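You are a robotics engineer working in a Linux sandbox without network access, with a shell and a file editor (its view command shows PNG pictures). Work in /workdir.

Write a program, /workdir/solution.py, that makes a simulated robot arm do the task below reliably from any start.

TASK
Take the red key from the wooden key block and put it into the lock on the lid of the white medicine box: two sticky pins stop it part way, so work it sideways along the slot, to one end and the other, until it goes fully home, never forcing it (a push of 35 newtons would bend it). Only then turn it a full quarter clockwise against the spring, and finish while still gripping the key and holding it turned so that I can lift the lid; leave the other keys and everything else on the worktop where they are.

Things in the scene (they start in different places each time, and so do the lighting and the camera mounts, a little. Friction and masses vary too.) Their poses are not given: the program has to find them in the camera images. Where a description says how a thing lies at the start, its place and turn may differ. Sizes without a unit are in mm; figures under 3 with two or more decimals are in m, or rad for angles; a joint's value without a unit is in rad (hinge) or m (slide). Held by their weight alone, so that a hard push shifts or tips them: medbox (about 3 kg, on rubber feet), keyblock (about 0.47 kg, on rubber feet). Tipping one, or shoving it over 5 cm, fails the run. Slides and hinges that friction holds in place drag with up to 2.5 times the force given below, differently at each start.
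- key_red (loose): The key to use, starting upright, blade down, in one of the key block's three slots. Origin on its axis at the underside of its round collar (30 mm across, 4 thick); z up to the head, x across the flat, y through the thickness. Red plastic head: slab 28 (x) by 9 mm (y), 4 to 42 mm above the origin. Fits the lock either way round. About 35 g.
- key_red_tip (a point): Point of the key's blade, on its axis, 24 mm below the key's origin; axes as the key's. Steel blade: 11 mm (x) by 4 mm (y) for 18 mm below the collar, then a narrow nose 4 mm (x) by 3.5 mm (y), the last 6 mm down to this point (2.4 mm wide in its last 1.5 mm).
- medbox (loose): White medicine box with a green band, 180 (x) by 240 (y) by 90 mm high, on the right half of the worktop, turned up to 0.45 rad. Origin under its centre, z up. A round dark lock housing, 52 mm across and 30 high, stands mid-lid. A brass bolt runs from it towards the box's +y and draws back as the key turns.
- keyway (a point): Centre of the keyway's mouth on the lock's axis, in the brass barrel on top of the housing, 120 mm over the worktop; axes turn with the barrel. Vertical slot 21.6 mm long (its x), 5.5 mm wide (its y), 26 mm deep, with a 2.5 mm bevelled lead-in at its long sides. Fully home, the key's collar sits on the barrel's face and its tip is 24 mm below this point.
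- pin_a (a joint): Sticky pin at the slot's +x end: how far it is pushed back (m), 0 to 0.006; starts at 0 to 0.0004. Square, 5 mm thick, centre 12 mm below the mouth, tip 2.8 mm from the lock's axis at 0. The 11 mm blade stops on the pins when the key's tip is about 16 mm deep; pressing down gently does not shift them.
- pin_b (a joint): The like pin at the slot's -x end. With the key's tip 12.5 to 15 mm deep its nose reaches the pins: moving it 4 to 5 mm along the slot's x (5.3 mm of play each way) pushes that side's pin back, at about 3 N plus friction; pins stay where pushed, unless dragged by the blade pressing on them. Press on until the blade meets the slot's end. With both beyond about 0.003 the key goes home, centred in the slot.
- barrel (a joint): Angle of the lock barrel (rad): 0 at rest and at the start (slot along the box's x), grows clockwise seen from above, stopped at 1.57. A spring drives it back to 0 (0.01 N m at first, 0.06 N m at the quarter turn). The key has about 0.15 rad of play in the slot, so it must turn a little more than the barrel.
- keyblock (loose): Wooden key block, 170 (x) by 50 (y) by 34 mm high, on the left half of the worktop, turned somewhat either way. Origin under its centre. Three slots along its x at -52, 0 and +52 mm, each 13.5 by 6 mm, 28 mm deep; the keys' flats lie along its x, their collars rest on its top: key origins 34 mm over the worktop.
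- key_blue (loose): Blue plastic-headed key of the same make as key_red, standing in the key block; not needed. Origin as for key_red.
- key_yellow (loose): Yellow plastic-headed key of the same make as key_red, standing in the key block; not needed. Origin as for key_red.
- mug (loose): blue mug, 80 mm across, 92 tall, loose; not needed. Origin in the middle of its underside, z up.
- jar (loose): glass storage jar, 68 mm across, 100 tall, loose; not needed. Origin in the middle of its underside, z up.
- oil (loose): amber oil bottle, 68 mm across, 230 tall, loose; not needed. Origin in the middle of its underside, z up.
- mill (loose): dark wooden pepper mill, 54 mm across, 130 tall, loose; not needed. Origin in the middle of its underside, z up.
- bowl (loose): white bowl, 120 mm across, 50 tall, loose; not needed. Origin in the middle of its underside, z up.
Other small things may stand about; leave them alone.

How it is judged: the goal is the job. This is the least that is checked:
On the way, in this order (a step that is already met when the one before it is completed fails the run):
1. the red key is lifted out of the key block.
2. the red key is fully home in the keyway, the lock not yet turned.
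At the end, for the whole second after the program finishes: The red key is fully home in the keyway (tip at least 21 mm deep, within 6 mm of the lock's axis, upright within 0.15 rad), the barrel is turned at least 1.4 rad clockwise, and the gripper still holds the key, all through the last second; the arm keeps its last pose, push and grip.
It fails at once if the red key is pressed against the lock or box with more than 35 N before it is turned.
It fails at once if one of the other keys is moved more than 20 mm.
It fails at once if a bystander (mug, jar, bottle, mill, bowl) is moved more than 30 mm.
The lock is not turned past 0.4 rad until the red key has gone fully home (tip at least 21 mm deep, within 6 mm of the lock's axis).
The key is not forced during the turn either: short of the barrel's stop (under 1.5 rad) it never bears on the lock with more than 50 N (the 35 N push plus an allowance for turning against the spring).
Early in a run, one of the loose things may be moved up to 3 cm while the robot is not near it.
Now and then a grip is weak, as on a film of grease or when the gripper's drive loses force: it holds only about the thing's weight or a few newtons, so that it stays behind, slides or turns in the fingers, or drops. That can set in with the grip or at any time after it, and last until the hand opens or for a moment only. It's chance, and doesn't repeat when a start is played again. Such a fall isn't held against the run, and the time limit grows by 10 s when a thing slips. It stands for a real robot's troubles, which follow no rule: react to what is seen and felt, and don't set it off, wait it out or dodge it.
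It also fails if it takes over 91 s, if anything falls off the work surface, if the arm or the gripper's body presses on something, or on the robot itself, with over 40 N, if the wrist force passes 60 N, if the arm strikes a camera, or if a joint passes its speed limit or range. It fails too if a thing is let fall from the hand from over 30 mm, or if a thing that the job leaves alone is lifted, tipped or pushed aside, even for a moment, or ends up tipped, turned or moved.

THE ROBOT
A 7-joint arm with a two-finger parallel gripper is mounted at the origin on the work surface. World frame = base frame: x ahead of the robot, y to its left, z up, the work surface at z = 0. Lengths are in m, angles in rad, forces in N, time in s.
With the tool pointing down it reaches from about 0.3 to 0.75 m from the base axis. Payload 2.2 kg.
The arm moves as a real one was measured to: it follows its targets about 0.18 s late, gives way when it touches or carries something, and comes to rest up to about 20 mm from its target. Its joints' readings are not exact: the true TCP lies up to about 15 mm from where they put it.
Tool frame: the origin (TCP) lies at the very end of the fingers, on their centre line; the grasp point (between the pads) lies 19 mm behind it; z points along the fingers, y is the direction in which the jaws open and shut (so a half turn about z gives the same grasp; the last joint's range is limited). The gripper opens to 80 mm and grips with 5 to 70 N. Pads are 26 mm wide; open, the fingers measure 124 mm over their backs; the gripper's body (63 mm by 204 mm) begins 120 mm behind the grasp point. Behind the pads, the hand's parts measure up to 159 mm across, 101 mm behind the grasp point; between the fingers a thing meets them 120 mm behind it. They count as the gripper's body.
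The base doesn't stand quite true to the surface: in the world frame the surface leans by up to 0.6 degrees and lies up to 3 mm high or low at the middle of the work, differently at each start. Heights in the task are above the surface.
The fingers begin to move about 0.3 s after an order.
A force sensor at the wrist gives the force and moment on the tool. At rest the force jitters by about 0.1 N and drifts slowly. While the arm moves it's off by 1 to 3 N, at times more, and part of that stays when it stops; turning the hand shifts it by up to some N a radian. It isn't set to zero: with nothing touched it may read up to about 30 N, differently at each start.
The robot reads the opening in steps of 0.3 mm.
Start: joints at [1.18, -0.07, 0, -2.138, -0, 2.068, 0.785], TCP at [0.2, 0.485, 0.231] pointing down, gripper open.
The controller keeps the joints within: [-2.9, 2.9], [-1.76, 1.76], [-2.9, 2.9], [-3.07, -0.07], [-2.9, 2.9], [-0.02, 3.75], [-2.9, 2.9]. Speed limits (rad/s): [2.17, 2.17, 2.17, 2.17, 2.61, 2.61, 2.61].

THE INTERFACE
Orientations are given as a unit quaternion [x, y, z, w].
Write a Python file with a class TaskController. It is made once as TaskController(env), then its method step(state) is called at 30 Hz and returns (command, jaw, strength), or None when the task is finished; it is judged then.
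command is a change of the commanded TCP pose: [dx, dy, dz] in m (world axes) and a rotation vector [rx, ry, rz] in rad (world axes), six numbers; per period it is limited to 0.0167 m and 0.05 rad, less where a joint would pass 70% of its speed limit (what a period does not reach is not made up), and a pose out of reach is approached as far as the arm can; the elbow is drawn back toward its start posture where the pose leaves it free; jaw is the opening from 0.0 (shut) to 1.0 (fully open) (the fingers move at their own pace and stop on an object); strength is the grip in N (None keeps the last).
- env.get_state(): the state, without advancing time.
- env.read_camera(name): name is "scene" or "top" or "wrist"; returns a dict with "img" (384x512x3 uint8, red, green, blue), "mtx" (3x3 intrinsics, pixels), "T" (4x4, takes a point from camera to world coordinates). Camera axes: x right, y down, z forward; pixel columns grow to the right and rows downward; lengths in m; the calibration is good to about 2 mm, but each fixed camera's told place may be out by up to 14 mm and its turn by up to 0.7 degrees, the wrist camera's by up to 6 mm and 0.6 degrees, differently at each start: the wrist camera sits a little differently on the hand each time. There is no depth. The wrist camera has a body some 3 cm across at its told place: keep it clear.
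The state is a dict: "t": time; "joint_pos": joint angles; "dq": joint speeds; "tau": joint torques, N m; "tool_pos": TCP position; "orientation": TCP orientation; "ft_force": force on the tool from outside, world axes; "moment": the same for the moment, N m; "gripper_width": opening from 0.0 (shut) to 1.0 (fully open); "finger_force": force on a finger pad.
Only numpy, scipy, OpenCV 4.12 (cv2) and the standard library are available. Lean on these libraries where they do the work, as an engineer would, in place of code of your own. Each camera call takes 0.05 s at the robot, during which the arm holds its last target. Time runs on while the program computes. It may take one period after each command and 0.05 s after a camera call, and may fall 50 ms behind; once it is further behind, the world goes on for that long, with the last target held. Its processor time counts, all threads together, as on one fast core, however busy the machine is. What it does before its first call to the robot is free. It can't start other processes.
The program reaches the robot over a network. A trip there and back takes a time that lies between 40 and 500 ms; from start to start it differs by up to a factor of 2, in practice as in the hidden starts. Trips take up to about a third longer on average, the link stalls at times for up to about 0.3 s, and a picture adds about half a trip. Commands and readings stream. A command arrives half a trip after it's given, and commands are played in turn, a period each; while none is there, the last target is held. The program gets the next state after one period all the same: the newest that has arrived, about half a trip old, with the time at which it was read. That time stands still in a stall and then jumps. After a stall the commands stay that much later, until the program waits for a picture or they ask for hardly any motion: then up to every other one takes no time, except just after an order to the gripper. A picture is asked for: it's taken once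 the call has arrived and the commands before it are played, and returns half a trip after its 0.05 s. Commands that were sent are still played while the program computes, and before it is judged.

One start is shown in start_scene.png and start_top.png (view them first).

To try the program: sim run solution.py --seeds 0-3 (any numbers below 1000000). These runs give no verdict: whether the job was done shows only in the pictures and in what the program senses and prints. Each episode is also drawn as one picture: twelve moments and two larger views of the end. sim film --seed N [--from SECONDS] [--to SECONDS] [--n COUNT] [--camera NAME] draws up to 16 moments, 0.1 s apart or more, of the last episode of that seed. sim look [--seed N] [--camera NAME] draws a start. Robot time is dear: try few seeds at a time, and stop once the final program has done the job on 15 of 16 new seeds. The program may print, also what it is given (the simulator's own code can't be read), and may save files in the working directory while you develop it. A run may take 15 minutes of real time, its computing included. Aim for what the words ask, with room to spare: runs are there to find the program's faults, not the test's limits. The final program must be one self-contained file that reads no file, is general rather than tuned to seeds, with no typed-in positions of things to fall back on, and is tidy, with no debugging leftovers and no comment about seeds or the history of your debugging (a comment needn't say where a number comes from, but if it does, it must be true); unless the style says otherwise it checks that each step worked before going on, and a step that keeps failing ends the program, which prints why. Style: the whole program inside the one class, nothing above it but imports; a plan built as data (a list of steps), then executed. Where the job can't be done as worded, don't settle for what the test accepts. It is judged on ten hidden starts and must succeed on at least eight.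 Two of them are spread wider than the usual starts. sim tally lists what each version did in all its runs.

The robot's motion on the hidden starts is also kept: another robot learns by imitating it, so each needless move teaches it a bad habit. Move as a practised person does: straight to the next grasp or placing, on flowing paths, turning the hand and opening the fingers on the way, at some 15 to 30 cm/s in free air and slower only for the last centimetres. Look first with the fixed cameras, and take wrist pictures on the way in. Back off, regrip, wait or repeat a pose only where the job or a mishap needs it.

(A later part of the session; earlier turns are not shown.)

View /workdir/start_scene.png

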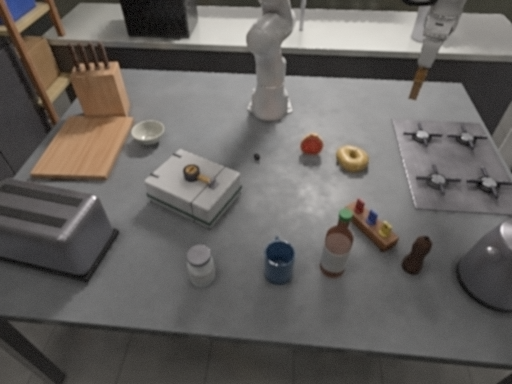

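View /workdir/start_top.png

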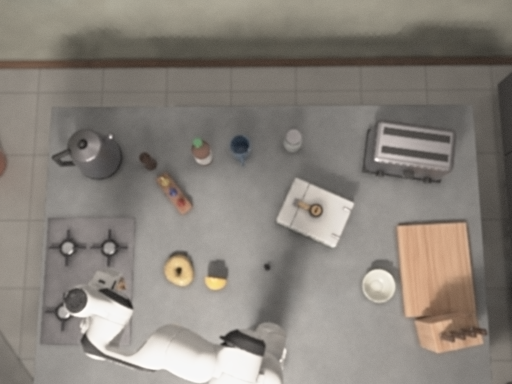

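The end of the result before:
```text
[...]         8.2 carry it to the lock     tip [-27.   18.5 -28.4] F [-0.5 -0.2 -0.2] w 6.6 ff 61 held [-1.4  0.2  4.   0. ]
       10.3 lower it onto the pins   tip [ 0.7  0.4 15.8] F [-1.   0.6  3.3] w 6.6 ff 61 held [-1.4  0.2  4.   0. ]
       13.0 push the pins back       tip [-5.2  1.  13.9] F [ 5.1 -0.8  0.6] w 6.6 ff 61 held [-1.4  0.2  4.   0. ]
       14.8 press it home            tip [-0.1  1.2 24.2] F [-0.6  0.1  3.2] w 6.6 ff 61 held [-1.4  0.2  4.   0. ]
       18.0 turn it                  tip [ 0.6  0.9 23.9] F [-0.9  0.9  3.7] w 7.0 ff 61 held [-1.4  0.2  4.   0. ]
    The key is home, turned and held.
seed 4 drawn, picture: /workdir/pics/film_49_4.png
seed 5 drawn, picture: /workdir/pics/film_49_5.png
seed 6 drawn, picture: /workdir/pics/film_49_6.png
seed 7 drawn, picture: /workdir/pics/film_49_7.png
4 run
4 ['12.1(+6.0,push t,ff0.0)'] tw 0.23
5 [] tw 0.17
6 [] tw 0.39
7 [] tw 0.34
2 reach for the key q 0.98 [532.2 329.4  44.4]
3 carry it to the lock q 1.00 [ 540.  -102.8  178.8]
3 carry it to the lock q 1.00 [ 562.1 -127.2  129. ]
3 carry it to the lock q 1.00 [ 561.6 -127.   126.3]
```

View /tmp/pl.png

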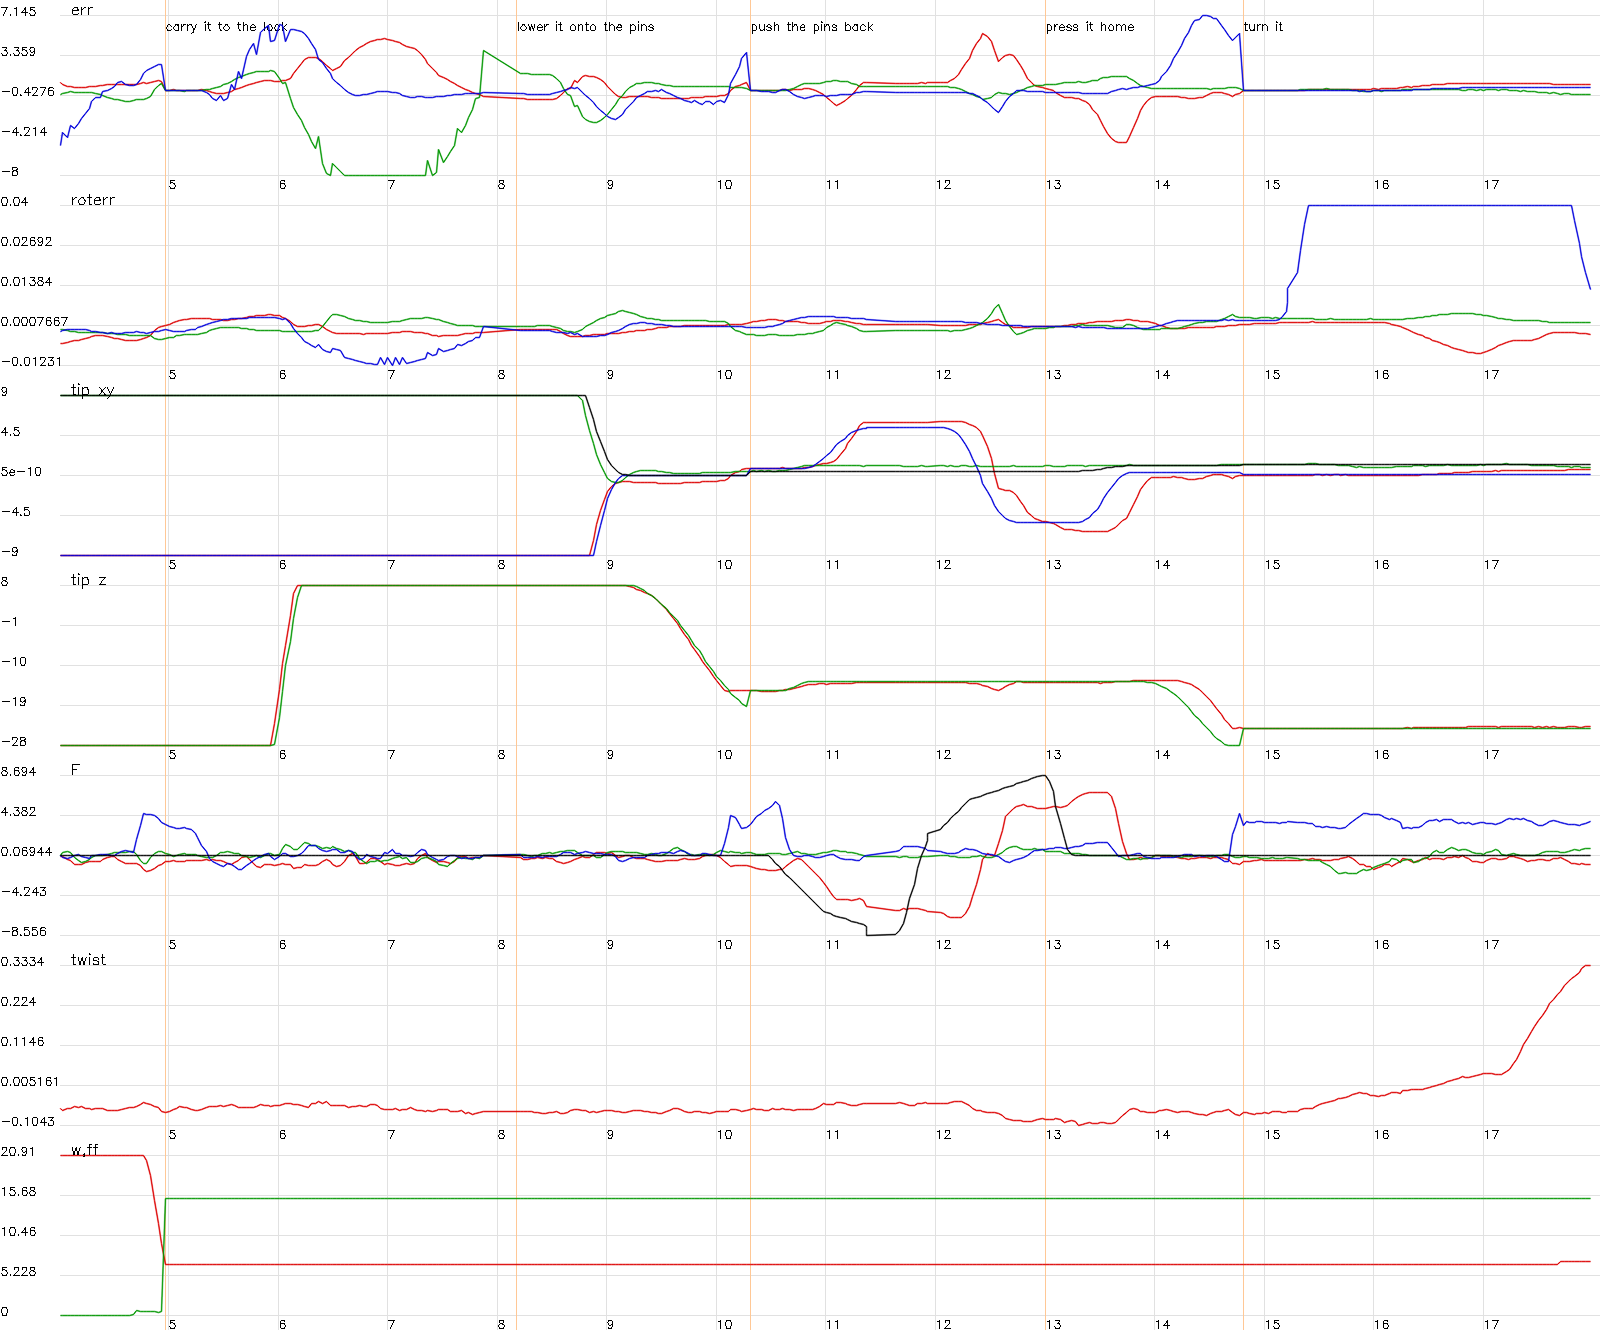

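```bash
cd /workdir; python3 dev/show.py 4 4 16; cp /tmp/w.png /tmp/w4.png;cp /tmp/pl.png /tmp/pl4.png; python3 dev/show.py 5;python3 -c "
import cv2,numpy as np
cv2.imwrite('/tmp/w.png',np.hstack([cv2.imread(f'/tmp/w4.png')[:700,:1200],cv2.imread(f'/tmp/w.png')[:700,600:1200]]))"
```

View /tmp/pl4.png

View /tmp/w.png

```text
2 reach for the key q 0.96 [637.2 107.   42.3]
3 carry it to the lock q 0.98 [ 525.9 -222.6  179.1]
3 carry it to the lock q 0.93 [ 524.2 -221.6  171.8]
3 carry it to the lock q 0.90 [ 524.2 -221.6  171.8]
3 carry it to the lock q 0.95 [ 524.2 -221.6  171.9]
3 carry it to the lock q 1.00 [ 581.8 -254.8  131.3]
3 carry it to the lock q 1.00 [ 581.8 -254.7  128.7]
2 reach for the key q 0.96 [459.2 151.9  40.2]
3 carry it to the lock q 0.18 [ 543.5 -114.2  179.2]
3 carry it to the lock q 0.26 [ 542.3 -113.5  173.1]
3 carry it to the lock q 0.22 [ 542.3 -113.5  171.8]
3 carry it to the lock q 0.10 [ 542.4 -113.5  151.3]
3 carry it to the lock q 1.00 [ 560.5 -119.6  125.9]
3 carry it to the lock q 1.00 [ 560.  -119.3  123.6]
```

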